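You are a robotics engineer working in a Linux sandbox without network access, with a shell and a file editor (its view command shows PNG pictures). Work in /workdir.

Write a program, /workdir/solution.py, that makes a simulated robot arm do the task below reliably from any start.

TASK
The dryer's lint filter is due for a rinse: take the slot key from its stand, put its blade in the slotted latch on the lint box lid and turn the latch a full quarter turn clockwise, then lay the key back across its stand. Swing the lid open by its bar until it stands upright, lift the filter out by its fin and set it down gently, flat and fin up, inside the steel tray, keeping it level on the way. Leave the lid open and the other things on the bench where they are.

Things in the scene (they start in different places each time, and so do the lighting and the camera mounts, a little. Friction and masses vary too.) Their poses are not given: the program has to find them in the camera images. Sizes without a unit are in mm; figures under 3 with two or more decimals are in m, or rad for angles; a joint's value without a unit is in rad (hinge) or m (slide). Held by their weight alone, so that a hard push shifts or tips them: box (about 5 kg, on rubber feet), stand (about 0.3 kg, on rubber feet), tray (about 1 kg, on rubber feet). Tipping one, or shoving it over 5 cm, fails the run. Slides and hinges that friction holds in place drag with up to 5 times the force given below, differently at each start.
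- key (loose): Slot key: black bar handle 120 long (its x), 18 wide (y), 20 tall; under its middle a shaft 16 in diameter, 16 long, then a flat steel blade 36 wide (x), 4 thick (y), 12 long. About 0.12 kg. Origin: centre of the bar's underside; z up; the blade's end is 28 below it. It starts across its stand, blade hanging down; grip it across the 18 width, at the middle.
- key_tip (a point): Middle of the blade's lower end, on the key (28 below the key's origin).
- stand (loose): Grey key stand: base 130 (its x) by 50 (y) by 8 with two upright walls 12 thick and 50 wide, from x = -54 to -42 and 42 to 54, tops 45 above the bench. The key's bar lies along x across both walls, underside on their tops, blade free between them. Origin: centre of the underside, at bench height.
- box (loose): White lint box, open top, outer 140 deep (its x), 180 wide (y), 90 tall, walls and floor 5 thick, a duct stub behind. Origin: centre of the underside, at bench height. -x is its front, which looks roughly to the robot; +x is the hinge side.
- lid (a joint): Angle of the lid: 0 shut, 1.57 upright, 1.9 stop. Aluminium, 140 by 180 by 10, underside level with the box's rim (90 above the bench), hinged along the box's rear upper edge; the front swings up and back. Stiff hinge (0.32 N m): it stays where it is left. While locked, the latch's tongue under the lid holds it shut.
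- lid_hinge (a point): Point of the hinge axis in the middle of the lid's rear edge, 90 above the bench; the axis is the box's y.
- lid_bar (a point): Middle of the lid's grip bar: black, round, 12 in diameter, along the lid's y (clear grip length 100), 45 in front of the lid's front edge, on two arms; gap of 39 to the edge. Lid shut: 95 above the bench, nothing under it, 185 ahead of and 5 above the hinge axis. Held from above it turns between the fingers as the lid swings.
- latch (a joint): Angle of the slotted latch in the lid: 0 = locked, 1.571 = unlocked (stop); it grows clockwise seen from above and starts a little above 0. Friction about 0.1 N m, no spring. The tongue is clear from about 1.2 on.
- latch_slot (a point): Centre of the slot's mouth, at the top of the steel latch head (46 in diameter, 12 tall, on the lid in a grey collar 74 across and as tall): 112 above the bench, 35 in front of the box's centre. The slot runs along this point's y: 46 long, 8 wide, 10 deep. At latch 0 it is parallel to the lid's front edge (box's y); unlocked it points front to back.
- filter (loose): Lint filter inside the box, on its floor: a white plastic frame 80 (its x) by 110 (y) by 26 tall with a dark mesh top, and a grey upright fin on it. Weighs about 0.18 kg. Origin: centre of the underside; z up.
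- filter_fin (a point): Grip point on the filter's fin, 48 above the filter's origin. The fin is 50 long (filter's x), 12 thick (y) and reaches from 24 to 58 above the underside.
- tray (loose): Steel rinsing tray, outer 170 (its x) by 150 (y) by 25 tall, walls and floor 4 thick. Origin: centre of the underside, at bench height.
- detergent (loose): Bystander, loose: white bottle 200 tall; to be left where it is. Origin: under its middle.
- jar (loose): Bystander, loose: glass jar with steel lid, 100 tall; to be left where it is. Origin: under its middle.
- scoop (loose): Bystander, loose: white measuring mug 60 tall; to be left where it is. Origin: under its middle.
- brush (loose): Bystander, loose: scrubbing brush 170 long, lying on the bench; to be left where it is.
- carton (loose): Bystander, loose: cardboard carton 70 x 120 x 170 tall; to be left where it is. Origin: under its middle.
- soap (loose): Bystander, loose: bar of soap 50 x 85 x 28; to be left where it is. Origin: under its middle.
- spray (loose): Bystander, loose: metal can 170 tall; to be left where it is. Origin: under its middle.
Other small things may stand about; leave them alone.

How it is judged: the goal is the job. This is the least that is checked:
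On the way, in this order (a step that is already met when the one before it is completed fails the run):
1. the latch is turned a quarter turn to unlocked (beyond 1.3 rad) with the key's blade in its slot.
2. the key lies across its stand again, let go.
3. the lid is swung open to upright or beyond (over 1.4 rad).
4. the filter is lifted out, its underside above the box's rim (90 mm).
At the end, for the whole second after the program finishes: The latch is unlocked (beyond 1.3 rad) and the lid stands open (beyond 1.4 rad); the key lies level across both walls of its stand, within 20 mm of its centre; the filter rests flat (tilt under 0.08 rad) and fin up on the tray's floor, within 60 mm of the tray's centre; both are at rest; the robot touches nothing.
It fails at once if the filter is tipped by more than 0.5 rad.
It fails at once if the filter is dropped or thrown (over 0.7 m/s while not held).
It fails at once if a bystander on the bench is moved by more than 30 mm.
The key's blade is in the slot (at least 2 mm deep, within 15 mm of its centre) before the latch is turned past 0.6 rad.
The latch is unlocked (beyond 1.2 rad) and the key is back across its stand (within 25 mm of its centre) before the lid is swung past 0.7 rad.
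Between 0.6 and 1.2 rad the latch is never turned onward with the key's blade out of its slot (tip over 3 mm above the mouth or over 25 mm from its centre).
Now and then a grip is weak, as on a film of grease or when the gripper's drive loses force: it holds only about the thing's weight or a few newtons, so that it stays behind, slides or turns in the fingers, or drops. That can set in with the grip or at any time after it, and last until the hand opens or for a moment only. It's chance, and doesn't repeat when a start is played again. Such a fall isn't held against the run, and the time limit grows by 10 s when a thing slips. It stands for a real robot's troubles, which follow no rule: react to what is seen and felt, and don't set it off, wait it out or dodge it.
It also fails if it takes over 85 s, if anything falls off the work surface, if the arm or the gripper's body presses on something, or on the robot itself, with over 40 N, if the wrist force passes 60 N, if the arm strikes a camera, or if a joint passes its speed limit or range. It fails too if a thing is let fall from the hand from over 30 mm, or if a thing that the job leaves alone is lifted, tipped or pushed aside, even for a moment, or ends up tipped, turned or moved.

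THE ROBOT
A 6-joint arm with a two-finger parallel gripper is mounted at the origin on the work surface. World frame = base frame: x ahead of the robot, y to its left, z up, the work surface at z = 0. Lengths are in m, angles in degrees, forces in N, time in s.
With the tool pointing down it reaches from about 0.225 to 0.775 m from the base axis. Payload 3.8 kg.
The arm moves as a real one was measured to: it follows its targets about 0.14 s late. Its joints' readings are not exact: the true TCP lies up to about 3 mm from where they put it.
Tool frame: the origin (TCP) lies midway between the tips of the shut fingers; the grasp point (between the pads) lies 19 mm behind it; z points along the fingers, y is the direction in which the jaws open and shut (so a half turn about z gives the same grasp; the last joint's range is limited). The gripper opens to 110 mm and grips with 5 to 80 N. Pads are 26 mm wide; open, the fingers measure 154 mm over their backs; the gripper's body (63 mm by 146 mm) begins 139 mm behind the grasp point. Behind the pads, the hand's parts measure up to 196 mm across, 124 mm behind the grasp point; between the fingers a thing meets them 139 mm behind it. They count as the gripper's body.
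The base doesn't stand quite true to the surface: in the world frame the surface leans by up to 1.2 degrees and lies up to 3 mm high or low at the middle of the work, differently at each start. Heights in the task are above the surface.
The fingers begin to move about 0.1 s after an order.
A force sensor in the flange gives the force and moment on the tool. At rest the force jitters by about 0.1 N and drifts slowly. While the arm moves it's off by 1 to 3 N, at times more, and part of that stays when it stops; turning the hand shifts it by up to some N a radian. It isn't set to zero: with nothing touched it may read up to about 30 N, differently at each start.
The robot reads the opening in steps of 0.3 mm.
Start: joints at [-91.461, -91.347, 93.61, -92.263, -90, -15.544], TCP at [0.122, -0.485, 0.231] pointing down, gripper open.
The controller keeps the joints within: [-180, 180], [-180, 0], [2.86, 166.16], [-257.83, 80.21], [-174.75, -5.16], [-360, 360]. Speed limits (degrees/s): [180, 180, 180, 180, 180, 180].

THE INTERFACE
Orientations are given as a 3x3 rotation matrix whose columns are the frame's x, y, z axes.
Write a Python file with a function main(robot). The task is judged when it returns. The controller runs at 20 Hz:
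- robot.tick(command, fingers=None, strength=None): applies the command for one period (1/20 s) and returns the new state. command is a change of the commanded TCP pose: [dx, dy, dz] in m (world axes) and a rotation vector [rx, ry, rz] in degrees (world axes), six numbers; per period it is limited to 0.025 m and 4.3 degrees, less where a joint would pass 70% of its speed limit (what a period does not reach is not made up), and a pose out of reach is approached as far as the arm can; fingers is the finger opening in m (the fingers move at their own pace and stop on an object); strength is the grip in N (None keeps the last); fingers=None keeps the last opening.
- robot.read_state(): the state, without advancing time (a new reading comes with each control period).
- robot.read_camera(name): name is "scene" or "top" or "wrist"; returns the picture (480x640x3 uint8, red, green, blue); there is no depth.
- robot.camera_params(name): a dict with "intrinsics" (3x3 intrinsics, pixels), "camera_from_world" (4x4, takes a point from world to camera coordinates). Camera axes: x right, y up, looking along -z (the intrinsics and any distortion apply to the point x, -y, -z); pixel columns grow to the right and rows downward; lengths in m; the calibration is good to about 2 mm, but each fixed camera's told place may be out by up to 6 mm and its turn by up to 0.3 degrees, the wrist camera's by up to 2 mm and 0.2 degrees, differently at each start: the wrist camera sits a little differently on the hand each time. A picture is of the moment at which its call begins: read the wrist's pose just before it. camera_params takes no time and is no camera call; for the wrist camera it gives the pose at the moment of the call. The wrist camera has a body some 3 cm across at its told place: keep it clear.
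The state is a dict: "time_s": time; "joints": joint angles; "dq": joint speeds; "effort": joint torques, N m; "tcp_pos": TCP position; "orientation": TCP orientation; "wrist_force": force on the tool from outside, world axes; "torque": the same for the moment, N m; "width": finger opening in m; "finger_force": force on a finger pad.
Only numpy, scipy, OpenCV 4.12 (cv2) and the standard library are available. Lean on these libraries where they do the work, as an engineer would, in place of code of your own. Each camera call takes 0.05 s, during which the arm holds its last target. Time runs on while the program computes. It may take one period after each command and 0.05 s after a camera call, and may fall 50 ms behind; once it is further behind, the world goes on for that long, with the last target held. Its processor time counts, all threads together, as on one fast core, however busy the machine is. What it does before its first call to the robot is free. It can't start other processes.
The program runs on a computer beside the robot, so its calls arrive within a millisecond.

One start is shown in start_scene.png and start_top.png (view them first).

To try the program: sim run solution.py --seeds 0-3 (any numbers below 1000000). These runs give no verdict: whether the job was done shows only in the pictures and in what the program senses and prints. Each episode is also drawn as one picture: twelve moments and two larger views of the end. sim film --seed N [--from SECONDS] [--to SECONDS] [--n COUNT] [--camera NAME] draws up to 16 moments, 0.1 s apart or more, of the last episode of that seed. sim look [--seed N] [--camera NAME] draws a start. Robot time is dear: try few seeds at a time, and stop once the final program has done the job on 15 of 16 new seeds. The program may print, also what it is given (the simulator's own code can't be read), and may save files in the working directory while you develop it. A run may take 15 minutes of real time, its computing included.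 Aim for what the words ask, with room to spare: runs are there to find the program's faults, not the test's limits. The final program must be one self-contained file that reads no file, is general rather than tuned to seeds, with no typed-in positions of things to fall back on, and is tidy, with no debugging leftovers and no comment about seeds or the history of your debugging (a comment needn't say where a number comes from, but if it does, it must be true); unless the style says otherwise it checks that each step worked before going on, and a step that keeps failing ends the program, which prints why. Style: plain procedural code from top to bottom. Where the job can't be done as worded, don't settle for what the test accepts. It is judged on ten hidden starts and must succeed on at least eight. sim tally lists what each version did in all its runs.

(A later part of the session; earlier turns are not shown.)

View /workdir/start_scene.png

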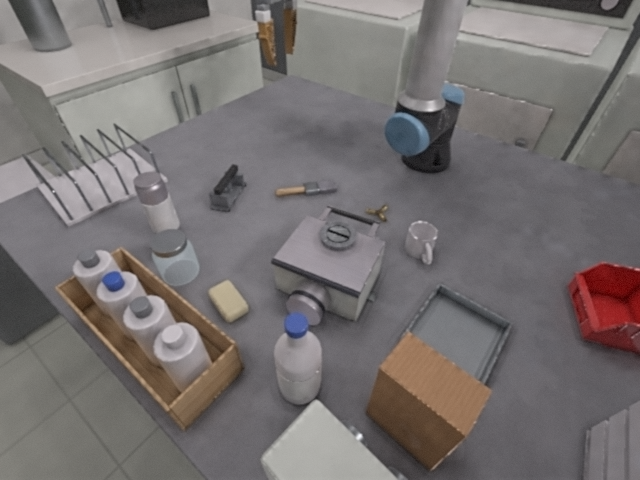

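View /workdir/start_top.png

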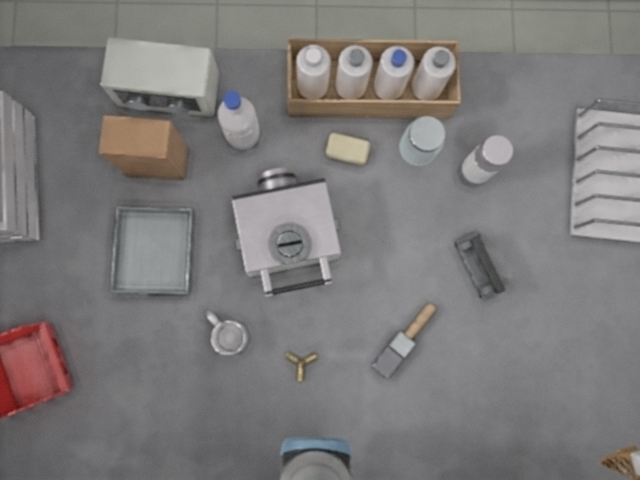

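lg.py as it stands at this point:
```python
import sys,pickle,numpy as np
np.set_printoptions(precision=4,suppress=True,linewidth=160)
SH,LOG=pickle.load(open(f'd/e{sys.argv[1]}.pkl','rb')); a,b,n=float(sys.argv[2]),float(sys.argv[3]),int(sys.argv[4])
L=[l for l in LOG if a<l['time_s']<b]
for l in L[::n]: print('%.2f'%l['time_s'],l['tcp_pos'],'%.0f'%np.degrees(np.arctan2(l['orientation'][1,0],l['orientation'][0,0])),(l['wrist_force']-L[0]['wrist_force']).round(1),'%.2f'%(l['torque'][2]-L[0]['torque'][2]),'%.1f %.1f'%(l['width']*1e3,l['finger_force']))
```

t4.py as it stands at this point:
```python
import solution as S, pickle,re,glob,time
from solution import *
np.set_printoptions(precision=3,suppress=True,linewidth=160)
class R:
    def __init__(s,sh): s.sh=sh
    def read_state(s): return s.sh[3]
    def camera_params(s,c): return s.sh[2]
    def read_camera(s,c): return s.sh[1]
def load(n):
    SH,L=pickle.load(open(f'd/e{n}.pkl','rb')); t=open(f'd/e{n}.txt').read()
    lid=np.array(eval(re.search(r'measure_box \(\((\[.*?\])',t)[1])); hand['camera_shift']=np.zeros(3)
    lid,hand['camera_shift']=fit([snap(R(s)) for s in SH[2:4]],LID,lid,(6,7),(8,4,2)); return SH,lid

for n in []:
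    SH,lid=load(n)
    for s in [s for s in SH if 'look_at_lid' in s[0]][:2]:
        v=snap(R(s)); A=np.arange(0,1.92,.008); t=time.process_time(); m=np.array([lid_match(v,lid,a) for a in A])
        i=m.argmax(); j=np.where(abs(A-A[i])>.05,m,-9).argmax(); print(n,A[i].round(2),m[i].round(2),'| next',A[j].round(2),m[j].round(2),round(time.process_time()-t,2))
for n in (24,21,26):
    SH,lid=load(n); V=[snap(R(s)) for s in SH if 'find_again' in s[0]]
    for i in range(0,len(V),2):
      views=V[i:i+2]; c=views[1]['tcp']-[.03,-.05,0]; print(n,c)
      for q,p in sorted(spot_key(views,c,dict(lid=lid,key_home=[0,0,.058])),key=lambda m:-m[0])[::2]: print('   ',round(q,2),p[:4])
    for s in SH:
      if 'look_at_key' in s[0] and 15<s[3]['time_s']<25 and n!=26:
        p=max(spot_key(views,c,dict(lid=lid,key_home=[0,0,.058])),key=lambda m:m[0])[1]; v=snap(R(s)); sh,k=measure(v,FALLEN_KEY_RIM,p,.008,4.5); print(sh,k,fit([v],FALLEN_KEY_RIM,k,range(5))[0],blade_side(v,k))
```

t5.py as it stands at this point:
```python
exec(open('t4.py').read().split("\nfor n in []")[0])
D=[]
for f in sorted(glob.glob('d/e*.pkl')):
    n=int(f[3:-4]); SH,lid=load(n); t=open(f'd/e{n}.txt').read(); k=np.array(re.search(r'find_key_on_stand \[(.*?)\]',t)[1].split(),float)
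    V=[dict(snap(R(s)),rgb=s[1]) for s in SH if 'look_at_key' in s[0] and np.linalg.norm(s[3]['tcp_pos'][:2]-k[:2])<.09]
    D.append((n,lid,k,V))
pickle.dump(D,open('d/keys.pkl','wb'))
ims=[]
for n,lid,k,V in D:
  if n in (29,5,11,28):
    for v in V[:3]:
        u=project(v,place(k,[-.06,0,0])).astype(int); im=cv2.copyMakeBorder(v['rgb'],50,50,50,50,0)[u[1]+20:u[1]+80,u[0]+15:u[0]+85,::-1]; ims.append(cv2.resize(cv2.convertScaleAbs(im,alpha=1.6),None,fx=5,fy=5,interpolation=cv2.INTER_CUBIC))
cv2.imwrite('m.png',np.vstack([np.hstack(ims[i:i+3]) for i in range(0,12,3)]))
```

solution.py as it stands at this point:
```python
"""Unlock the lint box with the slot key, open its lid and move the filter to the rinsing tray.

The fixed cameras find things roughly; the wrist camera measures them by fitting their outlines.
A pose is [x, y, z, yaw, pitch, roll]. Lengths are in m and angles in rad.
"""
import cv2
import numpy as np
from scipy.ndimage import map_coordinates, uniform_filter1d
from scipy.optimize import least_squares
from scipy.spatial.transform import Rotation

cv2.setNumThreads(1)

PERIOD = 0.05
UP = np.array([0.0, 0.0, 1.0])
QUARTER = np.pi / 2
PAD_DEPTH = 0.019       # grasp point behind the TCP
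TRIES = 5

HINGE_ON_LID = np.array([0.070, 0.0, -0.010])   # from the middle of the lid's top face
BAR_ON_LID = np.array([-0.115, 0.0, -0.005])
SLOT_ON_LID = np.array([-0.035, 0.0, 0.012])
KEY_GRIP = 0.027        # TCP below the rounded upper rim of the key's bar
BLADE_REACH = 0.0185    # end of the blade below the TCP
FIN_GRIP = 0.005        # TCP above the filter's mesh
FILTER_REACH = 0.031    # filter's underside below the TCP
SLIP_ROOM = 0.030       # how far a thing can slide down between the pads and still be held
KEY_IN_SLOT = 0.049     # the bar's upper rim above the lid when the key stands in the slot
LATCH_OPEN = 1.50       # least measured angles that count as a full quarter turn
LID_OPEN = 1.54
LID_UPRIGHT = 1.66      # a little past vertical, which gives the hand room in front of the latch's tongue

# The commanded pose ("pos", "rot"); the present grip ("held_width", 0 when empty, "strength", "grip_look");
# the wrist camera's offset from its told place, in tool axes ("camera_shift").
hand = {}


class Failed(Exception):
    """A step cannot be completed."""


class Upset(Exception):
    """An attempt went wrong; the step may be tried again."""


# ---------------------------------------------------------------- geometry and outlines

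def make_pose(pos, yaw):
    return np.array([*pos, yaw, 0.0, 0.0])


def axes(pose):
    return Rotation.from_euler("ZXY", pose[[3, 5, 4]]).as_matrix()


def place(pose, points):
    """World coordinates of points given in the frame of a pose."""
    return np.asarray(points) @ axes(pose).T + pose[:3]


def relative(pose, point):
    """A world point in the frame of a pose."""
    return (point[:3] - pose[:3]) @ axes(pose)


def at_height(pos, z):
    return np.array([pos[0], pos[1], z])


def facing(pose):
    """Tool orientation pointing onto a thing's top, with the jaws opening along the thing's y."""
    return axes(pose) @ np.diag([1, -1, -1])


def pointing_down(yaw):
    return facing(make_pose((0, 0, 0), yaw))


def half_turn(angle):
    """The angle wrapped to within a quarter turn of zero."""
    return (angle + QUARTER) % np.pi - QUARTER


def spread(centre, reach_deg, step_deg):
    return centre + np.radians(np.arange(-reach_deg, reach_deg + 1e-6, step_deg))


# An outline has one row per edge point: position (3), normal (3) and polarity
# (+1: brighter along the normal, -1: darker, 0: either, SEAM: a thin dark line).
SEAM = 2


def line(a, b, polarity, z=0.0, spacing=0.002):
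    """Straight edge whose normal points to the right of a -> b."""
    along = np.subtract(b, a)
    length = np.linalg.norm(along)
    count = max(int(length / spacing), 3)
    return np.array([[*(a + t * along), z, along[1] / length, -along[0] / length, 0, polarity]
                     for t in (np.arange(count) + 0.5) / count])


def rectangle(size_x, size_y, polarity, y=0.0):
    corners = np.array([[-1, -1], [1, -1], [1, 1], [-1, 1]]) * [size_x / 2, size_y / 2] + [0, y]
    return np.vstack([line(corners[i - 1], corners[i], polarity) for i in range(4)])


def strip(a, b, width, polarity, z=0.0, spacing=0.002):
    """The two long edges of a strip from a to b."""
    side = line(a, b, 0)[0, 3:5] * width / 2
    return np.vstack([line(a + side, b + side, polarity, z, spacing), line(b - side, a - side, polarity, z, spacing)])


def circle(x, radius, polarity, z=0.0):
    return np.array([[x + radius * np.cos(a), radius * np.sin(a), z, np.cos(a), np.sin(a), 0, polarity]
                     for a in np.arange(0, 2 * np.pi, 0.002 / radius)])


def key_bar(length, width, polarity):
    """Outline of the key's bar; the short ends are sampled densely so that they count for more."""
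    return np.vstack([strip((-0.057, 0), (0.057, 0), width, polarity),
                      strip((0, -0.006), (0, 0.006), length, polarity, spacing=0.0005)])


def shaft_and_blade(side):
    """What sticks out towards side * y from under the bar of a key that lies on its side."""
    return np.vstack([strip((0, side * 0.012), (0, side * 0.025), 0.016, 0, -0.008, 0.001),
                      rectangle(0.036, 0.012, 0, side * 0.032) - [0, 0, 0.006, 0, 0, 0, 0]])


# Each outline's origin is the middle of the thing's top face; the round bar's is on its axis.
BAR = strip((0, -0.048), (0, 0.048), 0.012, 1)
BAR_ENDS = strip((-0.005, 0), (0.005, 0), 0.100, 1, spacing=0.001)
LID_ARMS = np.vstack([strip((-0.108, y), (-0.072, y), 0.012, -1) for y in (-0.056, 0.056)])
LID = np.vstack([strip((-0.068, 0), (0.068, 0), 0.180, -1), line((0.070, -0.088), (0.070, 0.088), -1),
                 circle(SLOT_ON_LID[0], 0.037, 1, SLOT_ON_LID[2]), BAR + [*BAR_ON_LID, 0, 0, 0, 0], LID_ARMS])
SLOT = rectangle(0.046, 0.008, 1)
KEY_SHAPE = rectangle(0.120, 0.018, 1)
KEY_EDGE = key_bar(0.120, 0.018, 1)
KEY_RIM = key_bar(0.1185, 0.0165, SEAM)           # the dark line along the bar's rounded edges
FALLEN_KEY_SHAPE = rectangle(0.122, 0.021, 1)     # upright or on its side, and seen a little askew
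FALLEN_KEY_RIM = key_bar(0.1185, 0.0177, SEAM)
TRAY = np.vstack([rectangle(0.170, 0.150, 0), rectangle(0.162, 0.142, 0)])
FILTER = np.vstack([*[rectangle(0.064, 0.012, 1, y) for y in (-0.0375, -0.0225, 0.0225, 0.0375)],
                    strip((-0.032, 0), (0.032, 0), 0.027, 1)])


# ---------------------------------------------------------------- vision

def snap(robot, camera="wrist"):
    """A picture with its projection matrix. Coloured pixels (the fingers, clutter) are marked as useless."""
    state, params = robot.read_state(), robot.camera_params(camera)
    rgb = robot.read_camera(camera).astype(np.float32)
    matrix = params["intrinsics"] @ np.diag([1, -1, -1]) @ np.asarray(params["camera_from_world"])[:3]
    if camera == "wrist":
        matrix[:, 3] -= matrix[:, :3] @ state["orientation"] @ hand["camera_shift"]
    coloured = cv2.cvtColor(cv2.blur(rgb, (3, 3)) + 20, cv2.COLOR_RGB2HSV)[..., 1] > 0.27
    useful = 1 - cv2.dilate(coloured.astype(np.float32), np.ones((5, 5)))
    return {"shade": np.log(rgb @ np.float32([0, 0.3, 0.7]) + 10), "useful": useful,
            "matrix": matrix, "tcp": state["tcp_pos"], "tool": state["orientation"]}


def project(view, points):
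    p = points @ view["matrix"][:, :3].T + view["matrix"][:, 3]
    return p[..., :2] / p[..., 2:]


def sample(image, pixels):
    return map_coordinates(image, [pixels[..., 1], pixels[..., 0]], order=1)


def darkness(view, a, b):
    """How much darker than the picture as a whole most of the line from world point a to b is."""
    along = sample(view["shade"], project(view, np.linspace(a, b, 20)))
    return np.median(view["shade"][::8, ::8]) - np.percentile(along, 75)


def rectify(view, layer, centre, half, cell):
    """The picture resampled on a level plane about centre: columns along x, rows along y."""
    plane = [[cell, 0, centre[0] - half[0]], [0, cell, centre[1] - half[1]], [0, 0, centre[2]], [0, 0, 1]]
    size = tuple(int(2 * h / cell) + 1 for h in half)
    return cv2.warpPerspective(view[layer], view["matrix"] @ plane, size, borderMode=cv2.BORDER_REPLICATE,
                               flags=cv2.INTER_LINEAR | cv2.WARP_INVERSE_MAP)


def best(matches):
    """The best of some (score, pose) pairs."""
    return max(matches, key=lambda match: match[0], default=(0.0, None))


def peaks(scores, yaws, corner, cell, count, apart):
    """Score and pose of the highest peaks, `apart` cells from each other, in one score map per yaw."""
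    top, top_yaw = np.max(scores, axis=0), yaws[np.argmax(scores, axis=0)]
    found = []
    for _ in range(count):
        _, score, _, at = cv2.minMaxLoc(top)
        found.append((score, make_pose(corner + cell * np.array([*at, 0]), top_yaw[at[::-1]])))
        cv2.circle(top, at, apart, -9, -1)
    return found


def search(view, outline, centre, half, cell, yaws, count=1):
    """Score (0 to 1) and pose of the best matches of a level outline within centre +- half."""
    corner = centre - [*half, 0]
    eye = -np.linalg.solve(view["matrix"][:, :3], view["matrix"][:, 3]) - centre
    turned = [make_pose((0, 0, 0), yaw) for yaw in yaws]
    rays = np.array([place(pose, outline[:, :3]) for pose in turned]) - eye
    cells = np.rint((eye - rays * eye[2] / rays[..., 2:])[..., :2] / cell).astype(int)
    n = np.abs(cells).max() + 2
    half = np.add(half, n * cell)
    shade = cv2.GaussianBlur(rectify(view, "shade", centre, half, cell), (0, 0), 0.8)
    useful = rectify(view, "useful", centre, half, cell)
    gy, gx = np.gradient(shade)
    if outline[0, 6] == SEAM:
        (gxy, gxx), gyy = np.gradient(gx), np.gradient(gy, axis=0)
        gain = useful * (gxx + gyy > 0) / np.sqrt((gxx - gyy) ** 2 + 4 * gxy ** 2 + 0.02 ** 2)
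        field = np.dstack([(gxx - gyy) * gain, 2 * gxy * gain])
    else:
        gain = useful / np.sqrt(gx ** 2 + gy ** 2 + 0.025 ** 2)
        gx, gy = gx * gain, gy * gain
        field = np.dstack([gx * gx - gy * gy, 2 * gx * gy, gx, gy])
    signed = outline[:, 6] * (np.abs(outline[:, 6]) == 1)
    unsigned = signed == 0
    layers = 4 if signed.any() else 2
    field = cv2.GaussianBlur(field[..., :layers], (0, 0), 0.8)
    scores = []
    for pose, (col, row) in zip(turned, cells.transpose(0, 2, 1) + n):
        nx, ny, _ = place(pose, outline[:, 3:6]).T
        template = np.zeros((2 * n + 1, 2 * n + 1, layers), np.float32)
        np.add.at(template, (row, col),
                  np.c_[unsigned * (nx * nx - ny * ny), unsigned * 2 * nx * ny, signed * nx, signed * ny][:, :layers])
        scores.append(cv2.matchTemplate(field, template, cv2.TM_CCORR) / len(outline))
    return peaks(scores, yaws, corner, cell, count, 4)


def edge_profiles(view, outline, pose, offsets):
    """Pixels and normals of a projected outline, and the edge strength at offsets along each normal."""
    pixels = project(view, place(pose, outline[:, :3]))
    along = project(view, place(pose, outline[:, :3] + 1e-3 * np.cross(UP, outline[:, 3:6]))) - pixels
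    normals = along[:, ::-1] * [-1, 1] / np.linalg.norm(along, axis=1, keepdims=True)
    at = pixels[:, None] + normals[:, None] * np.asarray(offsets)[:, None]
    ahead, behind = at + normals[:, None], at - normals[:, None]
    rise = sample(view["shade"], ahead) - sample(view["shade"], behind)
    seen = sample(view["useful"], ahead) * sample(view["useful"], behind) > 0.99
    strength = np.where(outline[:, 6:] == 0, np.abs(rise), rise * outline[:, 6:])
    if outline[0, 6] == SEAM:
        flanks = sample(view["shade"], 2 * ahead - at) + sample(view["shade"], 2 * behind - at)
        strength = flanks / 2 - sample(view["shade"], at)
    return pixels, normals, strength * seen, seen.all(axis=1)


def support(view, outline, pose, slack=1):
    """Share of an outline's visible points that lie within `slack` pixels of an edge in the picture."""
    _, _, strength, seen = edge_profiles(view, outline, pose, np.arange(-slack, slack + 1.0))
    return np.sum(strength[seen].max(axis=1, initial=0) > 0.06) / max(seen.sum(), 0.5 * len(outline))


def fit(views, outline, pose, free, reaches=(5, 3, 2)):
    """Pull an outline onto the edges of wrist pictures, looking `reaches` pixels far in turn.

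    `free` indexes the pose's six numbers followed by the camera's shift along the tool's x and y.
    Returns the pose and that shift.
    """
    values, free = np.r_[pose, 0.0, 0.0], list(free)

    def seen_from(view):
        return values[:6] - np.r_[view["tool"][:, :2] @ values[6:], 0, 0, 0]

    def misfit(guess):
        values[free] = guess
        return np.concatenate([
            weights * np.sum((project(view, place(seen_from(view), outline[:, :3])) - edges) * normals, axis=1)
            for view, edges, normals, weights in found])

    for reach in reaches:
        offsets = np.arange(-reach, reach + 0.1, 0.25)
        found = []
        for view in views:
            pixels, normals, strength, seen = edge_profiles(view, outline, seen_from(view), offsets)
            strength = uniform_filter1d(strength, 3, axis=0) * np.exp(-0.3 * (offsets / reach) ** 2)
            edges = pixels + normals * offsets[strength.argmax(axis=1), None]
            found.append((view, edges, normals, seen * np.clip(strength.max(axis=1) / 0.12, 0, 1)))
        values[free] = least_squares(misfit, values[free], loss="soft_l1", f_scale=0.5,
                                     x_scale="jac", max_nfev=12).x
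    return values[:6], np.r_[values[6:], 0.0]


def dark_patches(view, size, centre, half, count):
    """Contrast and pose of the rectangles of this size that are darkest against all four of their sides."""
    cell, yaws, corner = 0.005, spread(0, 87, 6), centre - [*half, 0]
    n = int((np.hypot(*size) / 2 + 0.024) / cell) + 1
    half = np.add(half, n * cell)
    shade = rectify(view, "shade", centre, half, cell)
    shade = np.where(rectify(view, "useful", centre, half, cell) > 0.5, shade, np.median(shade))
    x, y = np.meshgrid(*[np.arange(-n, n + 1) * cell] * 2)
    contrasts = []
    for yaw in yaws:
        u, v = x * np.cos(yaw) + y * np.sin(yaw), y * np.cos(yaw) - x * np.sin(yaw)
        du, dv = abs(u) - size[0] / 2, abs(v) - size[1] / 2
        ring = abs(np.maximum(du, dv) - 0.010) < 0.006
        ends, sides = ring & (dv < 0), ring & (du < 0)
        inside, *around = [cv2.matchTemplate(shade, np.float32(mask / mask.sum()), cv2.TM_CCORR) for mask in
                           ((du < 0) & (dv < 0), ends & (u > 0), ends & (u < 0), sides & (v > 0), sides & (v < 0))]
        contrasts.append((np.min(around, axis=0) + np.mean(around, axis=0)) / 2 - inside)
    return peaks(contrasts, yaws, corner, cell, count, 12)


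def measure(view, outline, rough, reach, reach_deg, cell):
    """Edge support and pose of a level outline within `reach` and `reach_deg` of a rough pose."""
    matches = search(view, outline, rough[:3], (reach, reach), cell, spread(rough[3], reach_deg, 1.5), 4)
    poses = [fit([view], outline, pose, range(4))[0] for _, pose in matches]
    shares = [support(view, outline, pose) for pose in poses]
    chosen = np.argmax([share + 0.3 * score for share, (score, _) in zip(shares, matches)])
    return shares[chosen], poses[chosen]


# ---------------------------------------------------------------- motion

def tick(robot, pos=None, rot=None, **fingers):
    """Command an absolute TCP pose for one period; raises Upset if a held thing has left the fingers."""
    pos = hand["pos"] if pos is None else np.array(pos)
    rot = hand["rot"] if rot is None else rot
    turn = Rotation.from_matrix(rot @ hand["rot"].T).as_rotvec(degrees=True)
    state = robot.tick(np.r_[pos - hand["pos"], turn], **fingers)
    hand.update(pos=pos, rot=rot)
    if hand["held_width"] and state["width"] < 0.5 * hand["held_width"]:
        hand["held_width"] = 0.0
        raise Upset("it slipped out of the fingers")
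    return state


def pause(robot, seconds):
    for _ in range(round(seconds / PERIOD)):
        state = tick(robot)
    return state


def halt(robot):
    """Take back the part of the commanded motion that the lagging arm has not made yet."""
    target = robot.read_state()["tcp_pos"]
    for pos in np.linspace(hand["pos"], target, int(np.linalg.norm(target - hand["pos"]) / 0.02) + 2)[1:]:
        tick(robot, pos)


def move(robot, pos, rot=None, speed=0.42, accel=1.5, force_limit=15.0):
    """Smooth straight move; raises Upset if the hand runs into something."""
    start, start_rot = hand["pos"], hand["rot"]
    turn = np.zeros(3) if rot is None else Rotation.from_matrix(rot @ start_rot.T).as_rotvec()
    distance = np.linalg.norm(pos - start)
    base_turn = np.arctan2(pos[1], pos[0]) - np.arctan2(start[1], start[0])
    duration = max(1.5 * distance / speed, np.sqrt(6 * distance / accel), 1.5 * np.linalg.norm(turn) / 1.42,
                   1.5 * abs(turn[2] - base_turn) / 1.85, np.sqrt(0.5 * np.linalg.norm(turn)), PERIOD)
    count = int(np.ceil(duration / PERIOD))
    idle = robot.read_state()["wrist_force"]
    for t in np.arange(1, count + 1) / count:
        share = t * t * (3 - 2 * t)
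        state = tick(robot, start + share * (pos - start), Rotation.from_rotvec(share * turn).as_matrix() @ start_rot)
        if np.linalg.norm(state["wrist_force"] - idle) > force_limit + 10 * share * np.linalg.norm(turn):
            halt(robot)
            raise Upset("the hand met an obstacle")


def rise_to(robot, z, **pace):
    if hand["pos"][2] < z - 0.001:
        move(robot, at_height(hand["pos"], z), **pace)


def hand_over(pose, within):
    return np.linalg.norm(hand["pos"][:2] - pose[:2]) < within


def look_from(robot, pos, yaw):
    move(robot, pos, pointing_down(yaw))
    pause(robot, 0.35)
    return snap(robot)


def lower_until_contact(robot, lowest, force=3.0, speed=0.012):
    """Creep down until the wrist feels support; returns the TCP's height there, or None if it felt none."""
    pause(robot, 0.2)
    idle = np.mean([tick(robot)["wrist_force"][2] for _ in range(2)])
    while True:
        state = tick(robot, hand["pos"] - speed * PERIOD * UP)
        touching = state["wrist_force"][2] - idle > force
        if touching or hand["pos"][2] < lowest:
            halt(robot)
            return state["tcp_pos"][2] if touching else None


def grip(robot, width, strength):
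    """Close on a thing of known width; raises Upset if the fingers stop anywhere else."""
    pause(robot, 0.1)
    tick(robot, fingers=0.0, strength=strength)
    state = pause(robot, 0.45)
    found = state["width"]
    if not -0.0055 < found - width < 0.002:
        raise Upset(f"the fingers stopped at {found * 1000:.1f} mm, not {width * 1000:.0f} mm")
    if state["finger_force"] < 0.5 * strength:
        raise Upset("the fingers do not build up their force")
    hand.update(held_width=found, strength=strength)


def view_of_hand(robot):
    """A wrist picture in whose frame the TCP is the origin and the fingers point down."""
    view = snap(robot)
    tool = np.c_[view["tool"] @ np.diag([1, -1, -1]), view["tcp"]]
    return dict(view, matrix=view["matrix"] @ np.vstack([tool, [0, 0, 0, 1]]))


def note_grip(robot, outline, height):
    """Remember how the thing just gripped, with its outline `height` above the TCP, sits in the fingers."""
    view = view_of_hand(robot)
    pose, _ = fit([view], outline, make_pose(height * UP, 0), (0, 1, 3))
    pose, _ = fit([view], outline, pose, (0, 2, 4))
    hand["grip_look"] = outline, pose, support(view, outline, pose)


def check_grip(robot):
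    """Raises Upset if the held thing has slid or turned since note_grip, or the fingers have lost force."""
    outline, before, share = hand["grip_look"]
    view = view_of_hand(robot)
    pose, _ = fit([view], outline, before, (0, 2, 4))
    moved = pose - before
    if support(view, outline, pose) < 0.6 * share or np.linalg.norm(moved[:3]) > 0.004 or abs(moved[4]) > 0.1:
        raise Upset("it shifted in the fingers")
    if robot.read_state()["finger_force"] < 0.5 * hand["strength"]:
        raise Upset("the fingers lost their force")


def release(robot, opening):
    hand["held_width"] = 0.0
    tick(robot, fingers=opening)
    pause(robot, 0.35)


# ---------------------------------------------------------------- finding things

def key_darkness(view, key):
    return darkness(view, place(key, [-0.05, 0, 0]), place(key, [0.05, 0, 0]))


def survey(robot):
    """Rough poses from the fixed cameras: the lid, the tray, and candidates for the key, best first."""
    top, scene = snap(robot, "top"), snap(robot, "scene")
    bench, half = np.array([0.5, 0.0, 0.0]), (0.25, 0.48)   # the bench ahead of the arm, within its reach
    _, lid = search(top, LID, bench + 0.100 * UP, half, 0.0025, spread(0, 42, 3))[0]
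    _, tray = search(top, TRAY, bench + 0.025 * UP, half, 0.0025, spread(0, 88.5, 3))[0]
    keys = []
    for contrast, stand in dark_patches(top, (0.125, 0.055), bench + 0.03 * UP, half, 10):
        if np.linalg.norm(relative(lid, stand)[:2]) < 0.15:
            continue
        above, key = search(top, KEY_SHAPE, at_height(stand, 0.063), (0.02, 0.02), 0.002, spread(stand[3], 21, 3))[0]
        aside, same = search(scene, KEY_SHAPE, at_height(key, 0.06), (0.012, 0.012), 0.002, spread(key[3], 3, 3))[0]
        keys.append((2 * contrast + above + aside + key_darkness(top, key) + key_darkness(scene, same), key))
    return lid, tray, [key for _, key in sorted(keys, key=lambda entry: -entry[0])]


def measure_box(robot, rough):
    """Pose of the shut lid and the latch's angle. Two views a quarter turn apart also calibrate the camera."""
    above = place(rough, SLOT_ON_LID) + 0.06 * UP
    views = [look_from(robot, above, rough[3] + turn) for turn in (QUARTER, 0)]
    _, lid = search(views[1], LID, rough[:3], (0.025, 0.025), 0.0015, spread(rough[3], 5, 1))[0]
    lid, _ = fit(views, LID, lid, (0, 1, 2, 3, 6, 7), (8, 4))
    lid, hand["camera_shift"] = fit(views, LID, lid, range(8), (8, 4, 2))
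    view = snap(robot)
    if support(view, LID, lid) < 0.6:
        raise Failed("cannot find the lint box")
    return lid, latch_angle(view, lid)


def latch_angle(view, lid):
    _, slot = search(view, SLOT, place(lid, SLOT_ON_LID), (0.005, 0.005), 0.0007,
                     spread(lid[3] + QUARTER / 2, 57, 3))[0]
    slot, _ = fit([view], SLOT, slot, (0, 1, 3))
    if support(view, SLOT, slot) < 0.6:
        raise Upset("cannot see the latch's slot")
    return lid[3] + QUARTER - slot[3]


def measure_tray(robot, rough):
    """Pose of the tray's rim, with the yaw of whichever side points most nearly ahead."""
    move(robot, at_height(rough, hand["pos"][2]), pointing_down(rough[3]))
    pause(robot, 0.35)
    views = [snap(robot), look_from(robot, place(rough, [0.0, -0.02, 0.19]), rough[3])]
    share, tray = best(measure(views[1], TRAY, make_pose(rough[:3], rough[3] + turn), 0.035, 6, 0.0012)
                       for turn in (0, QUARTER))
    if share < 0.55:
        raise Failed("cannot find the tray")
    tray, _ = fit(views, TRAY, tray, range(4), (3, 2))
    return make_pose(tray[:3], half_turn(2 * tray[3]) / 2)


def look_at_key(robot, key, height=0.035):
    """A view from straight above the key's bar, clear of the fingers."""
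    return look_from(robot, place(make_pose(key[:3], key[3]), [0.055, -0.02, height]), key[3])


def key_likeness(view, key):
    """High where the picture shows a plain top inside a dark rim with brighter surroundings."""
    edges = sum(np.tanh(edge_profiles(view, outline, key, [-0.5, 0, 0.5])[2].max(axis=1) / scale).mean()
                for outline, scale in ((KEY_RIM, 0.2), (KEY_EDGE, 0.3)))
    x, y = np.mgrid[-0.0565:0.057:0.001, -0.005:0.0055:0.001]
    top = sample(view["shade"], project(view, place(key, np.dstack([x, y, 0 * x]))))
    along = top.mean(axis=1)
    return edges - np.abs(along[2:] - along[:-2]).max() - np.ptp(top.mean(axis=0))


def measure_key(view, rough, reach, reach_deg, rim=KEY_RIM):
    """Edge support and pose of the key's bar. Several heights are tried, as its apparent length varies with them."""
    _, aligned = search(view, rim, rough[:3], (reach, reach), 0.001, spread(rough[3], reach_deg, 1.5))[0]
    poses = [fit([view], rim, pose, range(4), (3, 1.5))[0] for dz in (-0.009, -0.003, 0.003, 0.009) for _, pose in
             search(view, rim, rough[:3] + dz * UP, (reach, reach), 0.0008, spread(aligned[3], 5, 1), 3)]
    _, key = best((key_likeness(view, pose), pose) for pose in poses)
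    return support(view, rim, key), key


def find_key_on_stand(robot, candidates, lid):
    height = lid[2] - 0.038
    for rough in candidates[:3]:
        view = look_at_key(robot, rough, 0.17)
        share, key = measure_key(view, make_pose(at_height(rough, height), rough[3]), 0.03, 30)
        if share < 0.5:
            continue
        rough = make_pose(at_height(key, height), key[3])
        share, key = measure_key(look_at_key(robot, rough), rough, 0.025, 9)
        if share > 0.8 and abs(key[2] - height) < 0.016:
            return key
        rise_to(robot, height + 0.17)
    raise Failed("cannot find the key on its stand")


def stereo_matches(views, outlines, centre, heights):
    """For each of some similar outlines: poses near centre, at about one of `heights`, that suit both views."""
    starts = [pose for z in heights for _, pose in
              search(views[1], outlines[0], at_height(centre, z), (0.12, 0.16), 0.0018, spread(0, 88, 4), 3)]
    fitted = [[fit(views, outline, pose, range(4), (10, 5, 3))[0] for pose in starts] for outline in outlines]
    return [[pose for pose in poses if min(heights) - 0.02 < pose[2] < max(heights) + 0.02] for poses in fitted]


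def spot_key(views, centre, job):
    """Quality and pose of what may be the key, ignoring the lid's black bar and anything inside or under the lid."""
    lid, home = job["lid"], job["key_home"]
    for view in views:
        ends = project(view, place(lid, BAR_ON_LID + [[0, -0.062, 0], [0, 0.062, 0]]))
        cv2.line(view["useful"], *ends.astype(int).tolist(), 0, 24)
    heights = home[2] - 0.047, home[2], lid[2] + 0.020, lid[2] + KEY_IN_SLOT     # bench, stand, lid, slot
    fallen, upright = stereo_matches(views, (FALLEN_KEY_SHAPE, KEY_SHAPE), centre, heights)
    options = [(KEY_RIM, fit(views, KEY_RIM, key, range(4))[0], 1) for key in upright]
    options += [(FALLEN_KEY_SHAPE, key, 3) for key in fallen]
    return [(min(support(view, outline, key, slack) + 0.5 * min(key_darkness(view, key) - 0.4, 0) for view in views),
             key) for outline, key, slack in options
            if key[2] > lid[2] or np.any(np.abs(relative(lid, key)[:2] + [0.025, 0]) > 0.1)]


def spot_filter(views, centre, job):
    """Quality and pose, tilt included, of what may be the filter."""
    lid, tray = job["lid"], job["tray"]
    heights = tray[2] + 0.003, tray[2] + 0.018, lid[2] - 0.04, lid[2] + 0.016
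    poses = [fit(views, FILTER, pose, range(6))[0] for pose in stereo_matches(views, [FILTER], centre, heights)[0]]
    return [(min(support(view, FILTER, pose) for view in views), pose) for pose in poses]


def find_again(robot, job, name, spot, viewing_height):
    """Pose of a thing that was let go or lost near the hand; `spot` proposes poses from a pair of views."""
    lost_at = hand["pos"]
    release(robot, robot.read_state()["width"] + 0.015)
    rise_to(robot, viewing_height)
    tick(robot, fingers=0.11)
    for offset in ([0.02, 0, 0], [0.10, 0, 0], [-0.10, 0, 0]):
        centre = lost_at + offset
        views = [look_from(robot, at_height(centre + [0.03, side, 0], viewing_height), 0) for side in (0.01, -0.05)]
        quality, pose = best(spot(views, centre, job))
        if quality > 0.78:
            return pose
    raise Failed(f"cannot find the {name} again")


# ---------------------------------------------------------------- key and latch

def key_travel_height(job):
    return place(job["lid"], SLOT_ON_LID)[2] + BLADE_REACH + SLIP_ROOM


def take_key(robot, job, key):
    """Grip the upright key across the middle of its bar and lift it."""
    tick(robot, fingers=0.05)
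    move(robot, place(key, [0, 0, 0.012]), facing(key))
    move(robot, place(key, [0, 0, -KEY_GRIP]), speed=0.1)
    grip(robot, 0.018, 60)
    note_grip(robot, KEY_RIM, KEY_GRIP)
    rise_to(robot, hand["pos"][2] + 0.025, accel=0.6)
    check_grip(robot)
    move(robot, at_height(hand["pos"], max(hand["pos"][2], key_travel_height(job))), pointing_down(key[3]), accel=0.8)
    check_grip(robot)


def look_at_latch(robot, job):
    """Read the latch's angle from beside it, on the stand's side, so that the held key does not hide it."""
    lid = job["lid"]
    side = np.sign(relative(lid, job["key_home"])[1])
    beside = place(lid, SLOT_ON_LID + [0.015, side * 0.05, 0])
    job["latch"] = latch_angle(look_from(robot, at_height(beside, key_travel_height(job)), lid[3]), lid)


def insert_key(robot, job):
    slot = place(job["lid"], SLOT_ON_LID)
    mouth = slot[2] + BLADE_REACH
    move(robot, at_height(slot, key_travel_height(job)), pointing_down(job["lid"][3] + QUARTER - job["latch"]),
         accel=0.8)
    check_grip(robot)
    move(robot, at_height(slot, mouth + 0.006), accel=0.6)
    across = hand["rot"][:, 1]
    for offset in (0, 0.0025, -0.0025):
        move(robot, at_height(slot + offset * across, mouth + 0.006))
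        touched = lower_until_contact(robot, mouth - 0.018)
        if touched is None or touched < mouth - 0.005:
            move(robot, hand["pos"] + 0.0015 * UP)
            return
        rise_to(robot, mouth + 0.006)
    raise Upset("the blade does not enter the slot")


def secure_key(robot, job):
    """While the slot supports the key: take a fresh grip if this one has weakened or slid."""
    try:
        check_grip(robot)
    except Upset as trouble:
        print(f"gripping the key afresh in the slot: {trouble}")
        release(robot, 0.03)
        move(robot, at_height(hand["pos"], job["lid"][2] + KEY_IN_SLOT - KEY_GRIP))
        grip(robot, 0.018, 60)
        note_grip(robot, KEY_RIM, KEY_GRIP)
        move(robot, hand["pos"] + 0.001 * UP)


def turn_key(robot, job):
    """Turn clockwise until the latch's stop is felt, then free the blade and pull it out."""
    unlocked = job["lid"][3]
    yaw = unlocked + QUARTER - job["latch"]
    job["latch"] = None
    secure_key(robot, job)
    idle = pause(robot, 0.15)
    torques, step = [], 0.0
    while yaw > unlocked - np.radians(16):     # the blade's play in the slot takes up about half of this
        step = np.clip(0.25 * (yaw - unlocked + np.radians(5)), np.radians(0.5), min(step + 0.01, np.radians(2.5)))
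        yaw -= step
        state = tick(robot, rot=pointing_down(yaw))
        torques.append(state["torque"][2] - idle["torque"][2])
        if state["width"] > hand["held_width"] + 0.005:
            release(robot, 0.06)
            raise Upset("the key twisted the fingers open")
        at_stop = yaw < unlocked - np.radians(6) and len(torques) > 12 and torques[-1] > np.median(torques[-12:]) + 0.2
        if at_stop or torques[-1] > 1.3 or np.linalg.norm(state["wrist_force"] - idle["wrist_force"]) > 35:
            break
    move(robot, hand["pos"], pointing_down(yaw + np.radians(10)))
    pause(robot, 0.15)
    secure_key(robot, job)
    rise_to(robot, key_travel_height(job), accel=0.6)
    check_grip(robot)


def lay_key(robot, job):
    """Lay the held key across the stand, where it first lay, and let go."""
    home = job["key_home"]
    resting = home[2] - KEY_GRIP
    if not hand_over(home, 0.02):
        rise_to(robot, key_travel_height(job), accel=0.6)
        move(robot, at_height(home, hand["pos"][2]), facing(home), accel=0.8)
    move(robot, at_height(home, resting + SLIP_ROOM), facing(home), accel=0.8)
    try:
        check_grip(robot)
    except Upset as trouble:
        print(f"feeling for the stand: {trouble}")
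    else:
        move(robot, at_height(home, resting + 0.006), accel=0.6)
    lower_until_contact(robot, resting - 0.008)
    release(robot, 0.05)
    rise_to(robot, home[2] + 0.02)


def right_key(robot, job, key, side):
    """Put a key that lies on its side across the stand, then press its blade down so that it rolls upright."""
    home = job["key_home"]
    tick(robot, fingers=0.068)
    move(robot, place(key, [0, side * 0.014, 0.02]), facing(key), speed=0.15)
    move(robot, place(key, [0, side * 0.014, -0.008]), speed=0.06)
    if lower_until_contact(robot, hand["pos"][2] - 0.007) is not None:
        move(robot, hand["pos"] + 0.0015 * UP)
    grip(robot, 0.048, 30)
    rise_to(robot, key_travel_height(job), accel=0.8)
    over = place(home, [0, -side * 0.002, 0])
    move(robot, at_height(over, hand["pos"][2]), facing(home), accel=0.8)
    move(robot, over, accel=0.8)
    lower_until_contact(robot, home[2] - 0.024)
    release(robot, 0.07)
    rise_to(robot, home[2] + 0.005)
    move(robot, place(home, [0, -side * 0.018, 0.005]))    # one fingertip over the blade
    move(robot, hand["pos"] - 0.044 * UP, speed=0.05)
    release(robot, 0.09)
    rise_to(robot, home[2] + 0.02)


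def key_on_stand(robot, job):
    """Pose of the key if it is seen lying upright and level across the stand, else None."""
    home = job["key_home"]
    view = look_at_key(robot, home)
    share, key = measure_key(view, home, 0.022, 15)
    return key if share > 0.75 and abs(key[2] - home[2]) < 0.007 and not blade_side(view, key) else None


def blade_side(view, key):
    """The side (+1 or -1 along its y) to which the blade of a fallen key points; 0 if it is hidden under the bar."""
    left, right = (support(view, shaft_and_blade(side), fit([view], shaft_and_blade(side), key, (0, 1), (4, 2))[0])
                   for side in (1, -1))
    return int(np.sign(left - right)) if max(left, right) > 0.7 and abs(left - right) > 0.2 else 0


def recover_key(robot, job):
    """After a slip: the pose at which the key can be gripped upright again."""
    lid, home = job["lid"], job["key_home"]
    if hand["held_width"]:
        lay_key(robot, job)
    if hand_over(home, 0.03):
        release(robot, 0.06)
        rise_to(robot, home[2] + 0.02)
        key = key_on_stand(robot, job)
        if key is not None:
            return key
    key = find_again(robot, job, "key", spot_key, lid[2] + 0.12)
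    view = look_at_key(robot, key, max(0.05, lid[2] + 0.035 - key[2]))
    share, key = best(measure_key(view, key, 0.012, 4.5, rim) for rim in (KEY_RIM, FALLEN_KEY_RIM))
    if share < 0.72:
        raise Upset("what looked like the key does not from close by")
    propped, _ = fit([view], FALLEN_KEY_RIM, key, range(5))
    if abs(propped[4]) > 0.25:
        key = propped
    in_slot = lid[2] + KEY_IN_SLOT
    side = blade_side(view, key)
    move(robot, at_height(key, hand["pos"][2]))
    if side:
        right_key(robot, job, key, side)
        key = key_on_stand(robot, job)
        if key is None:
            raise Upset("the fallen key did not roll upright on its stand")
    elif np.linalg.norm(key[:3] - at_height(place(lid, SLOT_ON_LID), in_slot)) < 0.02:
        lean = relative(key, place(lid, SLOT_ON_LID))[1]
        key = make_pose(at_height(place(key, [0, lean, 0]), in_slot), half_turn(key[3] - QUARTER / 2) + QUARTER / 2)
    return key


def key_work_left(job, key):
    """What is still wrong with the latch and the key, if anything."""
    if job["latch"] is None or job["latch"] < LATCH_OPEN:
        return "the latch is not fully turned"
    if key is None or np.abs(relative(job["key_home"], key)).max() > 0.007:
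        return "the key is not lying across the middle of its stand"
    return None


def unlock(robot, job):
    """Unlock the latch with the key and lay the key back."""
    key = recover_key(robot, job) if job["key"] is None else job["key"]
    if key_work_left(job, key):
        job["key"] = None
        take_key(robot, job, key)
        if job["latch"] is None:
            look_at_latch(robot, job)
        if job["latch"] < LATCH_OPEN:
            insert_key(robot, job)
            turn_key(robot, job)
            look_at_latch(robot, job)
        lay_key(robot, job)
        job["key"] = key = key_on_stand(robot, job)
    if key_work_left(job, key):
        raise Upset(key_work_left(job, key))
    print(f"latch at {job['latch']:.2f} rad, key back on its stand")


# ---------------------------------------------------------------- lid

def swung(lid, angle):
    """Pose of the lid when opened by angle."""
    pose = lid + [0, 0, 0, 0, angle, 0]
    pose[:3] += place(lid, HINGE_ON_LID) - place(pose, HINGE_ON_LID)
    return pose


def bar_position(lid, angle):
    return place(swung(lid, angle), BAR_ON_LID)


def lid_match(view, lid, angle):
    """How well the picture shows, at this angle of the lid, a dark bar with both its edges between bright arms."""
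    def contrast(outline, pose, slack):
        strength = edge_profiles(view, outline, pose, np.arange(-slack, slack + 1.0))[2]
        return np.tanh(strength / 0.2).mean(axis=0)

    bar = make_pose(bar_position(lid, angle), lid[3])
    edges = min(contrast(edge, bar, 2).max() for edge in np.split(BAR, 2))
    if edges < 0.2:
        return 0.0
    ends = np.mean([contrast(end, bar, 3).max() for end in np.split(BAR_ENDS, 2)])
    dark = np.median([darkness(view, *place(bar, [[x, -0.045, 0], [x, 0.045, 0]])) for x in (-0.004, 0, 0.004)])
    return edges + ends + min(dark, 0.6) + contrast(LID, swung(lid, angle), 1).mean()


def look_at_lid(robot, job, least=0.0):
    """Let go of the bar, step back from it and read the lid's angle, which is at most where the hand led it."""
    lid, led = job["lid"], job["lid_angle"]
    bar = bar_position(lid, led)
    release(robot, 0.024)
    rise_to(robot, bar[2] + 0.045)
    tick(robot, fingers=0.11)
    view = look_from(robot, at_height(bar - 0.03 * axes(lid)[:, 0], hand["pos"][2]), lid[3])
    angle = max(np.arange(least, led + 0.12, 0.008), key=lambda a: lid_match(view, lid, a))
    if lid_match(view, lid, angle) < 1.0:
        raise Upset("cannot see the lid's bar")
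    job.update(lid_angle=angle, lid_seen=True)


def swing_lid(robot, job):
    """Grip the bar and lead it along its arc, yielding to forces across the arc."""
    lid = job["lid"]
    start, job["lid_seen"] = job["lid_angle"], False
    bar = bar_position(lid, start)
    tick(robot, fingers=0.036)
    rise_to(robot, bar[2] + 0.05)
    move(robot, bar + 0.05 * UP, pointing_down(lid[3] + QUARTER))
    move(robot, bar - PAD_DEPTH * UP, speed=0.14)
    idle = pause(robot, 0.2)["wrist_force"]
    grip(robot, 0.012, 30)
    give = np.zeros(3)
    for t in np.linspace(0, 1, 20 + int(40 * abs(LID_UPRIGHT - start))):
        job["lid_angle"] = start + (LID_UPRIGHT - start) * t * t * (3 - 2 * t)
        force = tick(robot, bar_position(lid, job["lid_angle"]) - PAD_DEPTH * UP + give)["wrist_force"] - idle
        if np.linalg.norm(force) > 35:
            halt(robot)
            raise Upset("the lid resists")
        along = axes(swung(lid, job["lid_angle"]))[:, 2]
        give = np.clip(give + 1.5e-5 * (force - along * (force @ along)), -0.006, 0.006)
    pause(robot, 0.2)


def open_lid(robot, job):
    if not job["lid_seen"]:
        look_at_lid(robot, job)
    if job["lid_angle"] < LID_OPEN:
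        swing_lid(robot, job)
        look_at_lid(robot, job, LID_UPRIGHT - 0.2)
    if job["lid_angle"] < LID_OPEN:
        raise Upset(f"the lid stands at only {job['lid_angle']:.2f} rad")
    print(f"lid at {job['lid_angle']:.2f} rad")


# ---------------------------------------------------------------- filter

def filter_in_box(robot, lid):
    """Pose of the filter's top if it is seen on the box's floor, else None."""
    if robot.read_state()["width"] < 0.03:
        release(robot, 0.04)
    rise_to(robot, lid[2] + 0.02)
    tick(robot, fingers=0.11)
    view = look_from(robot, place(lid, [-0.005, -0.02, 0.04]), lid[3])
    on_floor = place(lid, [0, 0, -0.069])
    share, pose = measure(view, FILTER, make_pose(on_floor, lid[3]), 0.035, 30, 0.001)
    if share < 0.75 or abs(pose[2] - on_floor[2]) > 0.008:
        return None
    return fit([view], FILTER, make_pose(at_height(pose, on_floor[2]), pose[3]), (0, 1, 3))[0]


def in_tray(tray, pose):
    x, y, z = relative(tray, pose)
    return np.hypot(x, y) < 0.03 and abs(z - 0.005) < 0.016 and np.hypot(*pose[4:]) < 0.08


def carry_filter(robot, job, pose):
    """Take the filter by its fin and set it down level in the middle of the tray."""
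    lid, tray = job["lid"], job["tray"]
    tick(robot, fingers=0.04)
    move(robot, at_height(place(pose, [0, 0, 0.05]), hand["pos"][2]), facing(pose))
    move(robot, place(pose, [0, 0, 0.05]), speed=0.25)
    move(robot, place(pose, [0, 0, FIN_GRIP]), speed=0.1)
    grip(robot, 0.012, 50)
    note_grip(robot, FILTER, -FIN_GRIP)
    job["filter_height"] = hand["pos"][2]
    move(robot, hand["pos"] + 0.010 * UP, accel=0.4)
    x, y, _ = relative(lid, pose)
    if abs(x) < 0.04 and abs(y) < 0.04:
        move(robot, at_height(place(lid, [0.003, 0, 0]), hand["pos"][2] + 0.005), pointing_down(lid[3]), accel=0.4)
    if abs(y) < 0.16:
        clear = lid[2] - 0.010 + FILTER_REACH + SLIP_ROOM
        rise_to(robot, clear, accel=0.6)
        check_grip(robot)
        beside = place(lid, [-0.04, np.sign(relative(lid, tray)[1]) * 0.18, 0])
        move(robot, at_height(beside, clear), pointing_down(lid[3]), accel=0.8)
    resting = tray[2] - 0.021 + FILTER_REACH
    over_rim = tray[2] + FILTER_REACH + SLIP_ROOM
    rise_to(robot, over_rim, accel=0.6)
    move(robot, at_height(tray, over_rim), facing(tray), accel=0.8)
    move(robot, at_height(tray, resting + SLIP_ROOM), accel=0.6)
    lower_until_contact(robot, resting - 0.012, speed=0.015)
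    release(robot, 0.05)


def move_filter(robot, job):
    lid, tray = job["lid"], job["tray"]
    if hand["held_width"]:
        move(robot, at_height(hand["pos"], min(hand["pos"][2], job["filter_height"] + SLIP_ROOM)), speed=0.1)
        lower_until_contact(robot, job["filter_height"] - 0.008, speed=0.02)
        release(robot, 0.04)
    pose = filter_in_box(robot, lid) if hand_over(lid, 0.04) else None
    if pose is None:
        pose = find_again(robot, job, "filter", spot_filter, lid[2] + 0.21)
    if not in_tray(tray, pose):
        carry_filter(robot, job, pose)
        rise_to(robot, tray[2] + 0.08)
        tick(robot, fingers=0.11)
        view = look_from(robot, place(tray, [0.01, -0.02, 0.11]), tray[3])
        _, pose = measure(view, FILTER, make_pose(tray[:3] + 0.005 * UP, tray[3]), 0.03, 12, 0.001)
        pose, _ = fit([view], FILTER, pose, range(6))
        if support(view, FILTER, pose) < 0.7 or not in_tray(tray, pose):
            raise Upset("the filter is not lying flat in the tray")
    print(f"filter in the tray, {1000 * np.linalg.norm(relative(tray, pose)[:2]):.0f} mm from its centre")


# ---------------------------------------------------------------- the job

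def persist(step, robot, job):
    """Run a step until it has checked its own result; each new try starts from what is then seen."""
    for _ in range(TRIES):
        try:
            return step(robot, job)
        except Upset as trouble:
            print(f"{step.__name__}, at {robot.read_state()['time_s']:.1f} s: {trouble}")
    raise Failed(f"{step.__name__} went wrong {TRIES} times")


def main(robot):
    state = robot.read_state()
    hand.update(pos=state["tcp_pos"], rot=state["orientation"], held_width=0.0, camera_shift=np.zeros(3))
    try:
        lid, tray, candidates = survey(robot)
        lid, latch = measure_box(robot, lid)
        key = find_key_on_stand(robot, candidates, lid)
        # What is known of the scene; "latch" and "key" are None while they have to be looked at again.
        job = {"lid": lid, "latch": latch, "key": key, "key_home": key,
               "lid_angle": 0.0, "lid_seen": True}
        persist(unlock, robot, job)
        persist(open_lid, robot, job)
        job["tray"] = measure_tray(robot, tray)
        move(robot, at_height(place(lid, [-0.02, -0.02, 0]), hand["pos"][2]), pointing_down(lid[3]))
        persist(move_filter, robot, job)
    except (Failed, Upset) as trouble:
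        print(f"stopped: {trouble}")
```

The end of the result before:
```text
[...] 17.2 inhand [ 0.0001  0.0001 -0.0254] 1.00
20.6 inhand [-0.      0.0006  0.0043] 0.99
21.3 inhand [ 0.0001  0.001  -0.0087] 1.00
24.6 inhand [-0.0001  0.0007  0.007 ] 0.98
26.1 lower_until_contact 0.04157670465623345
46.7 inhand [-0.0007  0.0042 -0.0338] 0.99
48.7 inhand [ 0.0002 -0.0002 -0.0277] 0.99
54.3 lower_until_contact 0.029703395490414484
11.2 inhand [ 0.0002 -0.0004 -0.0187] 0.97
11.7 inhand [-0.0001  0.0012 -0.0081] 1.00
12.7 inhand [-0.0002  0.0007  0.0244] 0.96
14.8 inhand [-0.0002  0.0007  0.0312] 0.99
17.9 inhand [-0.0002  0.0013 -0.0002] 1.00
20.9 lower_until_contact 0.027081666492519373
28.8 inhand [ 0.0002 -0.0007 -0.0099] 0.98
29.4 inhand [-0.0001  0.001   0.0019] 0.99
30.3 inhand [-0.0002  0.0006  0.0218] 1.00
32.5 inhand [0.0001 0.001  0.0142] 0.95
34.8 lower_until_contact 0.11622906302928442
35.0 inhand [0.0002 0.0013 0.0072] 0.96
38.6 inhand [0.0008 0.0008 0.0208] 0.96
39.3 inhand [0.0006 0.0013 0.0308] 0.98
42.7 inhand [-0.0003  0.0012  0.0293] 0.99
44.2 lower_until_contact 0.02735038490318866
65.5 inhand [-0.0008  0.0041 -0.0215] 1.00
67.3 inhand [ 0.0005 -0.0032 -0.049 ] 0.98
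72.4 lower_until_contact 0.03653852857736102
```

```bash
cd /workdir; python3 - <<'E'
s=open('b_mot.py').read()
s=s.replace('''def check_grip(robot):
    """Raises Upset if the held thing has slid or turned since note_grip, or the fingers have lost force."""''','''def check_seating(robot):
    """Raises Upset if the held thing has slid or turned since note_grip."""''')
s=s.replace('''        raise Upset("it shifted in the fingers")
''','''        raise Upset("it shifted in the fingers")


def check_grip(robot):
    check_seating(robot)
''')
s=s.replace("speed=0.42, accel=1.5, force_limit=15.0)","speed=0.42, accel=1.5)").replace('''        if np.linalg.norm(state["wrist_force"] - idle) > force_limit + 10 * share * np.linalg.norm(turn):''','''        drift = 10 * share * np.linalg.norm(turn)      # turning the hand shifts the sensor's zero
        if np.linalg.norm(state["wrist_force"] - idle) > 15 + drift:''')
s=s.replace("lowest, force=3.0, speed","lowest, speed").replace("- idle > force","- idle > 3.0")
s=s.replace('"""Smooth straight move; raises','"""Smooth straight move within the controller\'s rate limits; raises')
open('b_mot.py','w').write(s)
s=open('c_task.py').read()
s=s.replace('''         accel=0.8)
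    check_grip(robot)
    move(robot, at_height(slot, mouth''','''         accel=0.8)
    check_seating(robot)
    move(robot, at_height(slot, mouth''')
s=s.replace('''        check_grip(robot)
    except Upset as trouble:
        print(f"feeling''','''        check_seating(robot)
    except Upset as trouble:
        print(f"feeling''')
s=s.replace('''def insert_key(robot, job):
''','''def insert_key(robot, job):
    """Lower the blade to the slot's bottom; if it lands on the latch's head, try a little to either side."""
''')
open('c_task.py','w').write(s)
E
cat a_head.py b_mot.py c_task.py > solution.py; awk 'length>120' solution.py
cat > t7.py <<'E'
exec(open('t4.py').read().split("\nfor n in []")[0])
for f in sorted(glob.glob('d/e*.pkl')):
    n=int(f[3:-4]); SH,lid=load(n); o=[support(snap(R(SH[4])),LID,lid)]
    for s in [SH[4]]+[s for s in SH if 'look_at_latch' in s[0]][-1:]:
        v=snap(R(s)); sc,sl=search(v,SLOT,place(lid,SLOT_ON_LID),(.005,.005),.0007,spread(lid[3]+QUARTER/2,57,3))[0]; o+=[support(v,SLOT,fit([v],SLOT,sl,(0,1,3))[0])]
    t=open(f[:-3]+'txt').read(); k=np.array(re.search(r'find_key_on_stand \[(.*?)\]',t)[1].split(),float)
    v=snap(R([s for s in SH if 'look_at_key' in s[0]][-1])); _,k=measure_key(v,k,.022,15)
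    b=[support(v,shaft_and_blade(d),fit([v],shaft_and_blade(d),k,(0,1),(4,2))[0]) for d in (1,-1)]
    tr=re.findall(r'measure \(\(([\d.]+)\).*\n.*measure \(\(([\d.]+)\).*\n.*measure_tray',t)
    print(n,'lid,slot,slot',np.round(o,2),'blade',np.round(b,2),'tray',np.array(tr,float).round(2))
E
python3 t7.py; python3 lg.py 30 65.5 68 5
```

```text
10 lid,slot,slot [0.87 1.   1.  ] blade [0.01 0.33] tray [[0.99 0.87]]
11 lid,slot,slot [0.89 0.98 1.  ] blade [0.26 0.15] tray [[0.98 0.71]]
2 lid,slot,slot [0.88 1.   1.  ] blade [0.26 0.21] tray [[0.98 0.71]]
20 lid,slot,slot [0.87 0.98 1.  ] blade [0.26 0.01] tray [[0.98 0.62]]
21 lid,slot,slot [0.82 0.98 1.  ] blade [0.04 0.67] tray [[0.99 0.81]]
22 lid,slot,slot [0.87 0.98 1.  ] blade [0.04 0.36] tray [[0.98 0.7 ]]
23 lid,slot,slot [0.88 1.   1.  ] blade [0.24 0.44] tray [[0.99 0.67]]
24 lid,slot,slot [0.83 1.   1.  ] blade [0.25 0.33] tray [[0.98 0.72]]
25 lid,slot,slot [0.75 1.   1.  ] blade [0.25 0.38] tray [[0.97 0.74]]
26 lid,slot,slot [0.8  0.98 0.98] blade [0.19 0.18] tray [[0.97 0.81]]
27 lid,slot,slot [0.83 0.98 1.  ] blade [0.29 0.1 ] tray [[0.97 0.72]]
28 lid,slot,slot [0.9 1.  1. ] blade [0.26 0.29] tray [[0.95 0.73]]
29 lid,slot,slot [0.88 1.   1.  ] blade [0.04 0.26] tray [[0.95 0.73]]
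3 lid,slot,slot [0.83 0.98 1.  ] blade [0.25 0.26] tray [[0.99 0.74]]
30 lid,slot,slot [0.87 1.   0.96] blade [0.17 0.38] tray [[0.99 0.88]]
31 lid,slot,slot [0.87 1.   1.  ] blade [0.25 0.17] tray [[0.97 0.75]]
32 lid,slot,slot [0.91 1.   0.96] blade [0.15 0.31] tray [[1.   0.81]]
4 lid,slot,slot [0.91 1.   1.  ] blade [0.04 0.25] tray [[0.99 0.78]]
5 lid,slot,slot [0.82 1.   1.  ] blade [0.22 0.42] tray [[0.95 0.86]]
6 lid,slot,slot [0.82 0.98 0.98] blade [0.03 0.46] tray [[1.   0.68]]
7 lid,slot,slot [0.89 1.   1.  ] blade [0.26 0.24] tray [[1.  0.7]]
8 lid,slot,slot [0.89 1.   0.98] blade [0.28 0.28] tray [[0.99 0.73]]
9 lid,slot,slot [0.79 1.   0.96] blade [0.04 0.38] tray [[1.   0.63]]
65.59 [ 0.575  -0.0078  0.0321] -1 [0. 0. 0.] 0.00 9.6 50.0
65.84 [ 0.5747 -0.0078  0.0359] -1 [ 0.7 -0.8 -2.4] 0.02 9.6 50.0
66.09 [ 0.5745 -0.0078  0.0418] -1 [ 1.  -0.9 -3. ] 0.03 9.3 50.0
66.34 [ 0.5707 -0.0074  0.0459] 2 [ 0.4 -0.6 -3.2] 0.03 9.3 50.0
66.59 [ 0.5695 -0.0073  0.0554] 2 [ 1.3 -0.1 -2.9] 0.02 9.3 50.0
66.84 [ 0.5697 -0.0073  0.0848] 3 [ 0.4  0.9 -3.2] 0.05 9.3 50.0
67.09 [ 0.5699 -0.0073  0.1204] 3 [ 0.2 -0.5 -2.9] 0.06 9.3 50.0
67.39 [ 0.5699 -0.0073  0.1452] 3 [ 0.1  0.3 -2.4] 0.07 9.3 50.0
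67.64 [ 0.5675 -0.0184  0.1468] 3 [ 1.5  1.8 -2.6] 0.03 9.3 50.0
67.89 [ 0.56   -0.0586  0.1469] 3 [ 0.8  0.8 -2.2] 0.05 9.3 50.0
```

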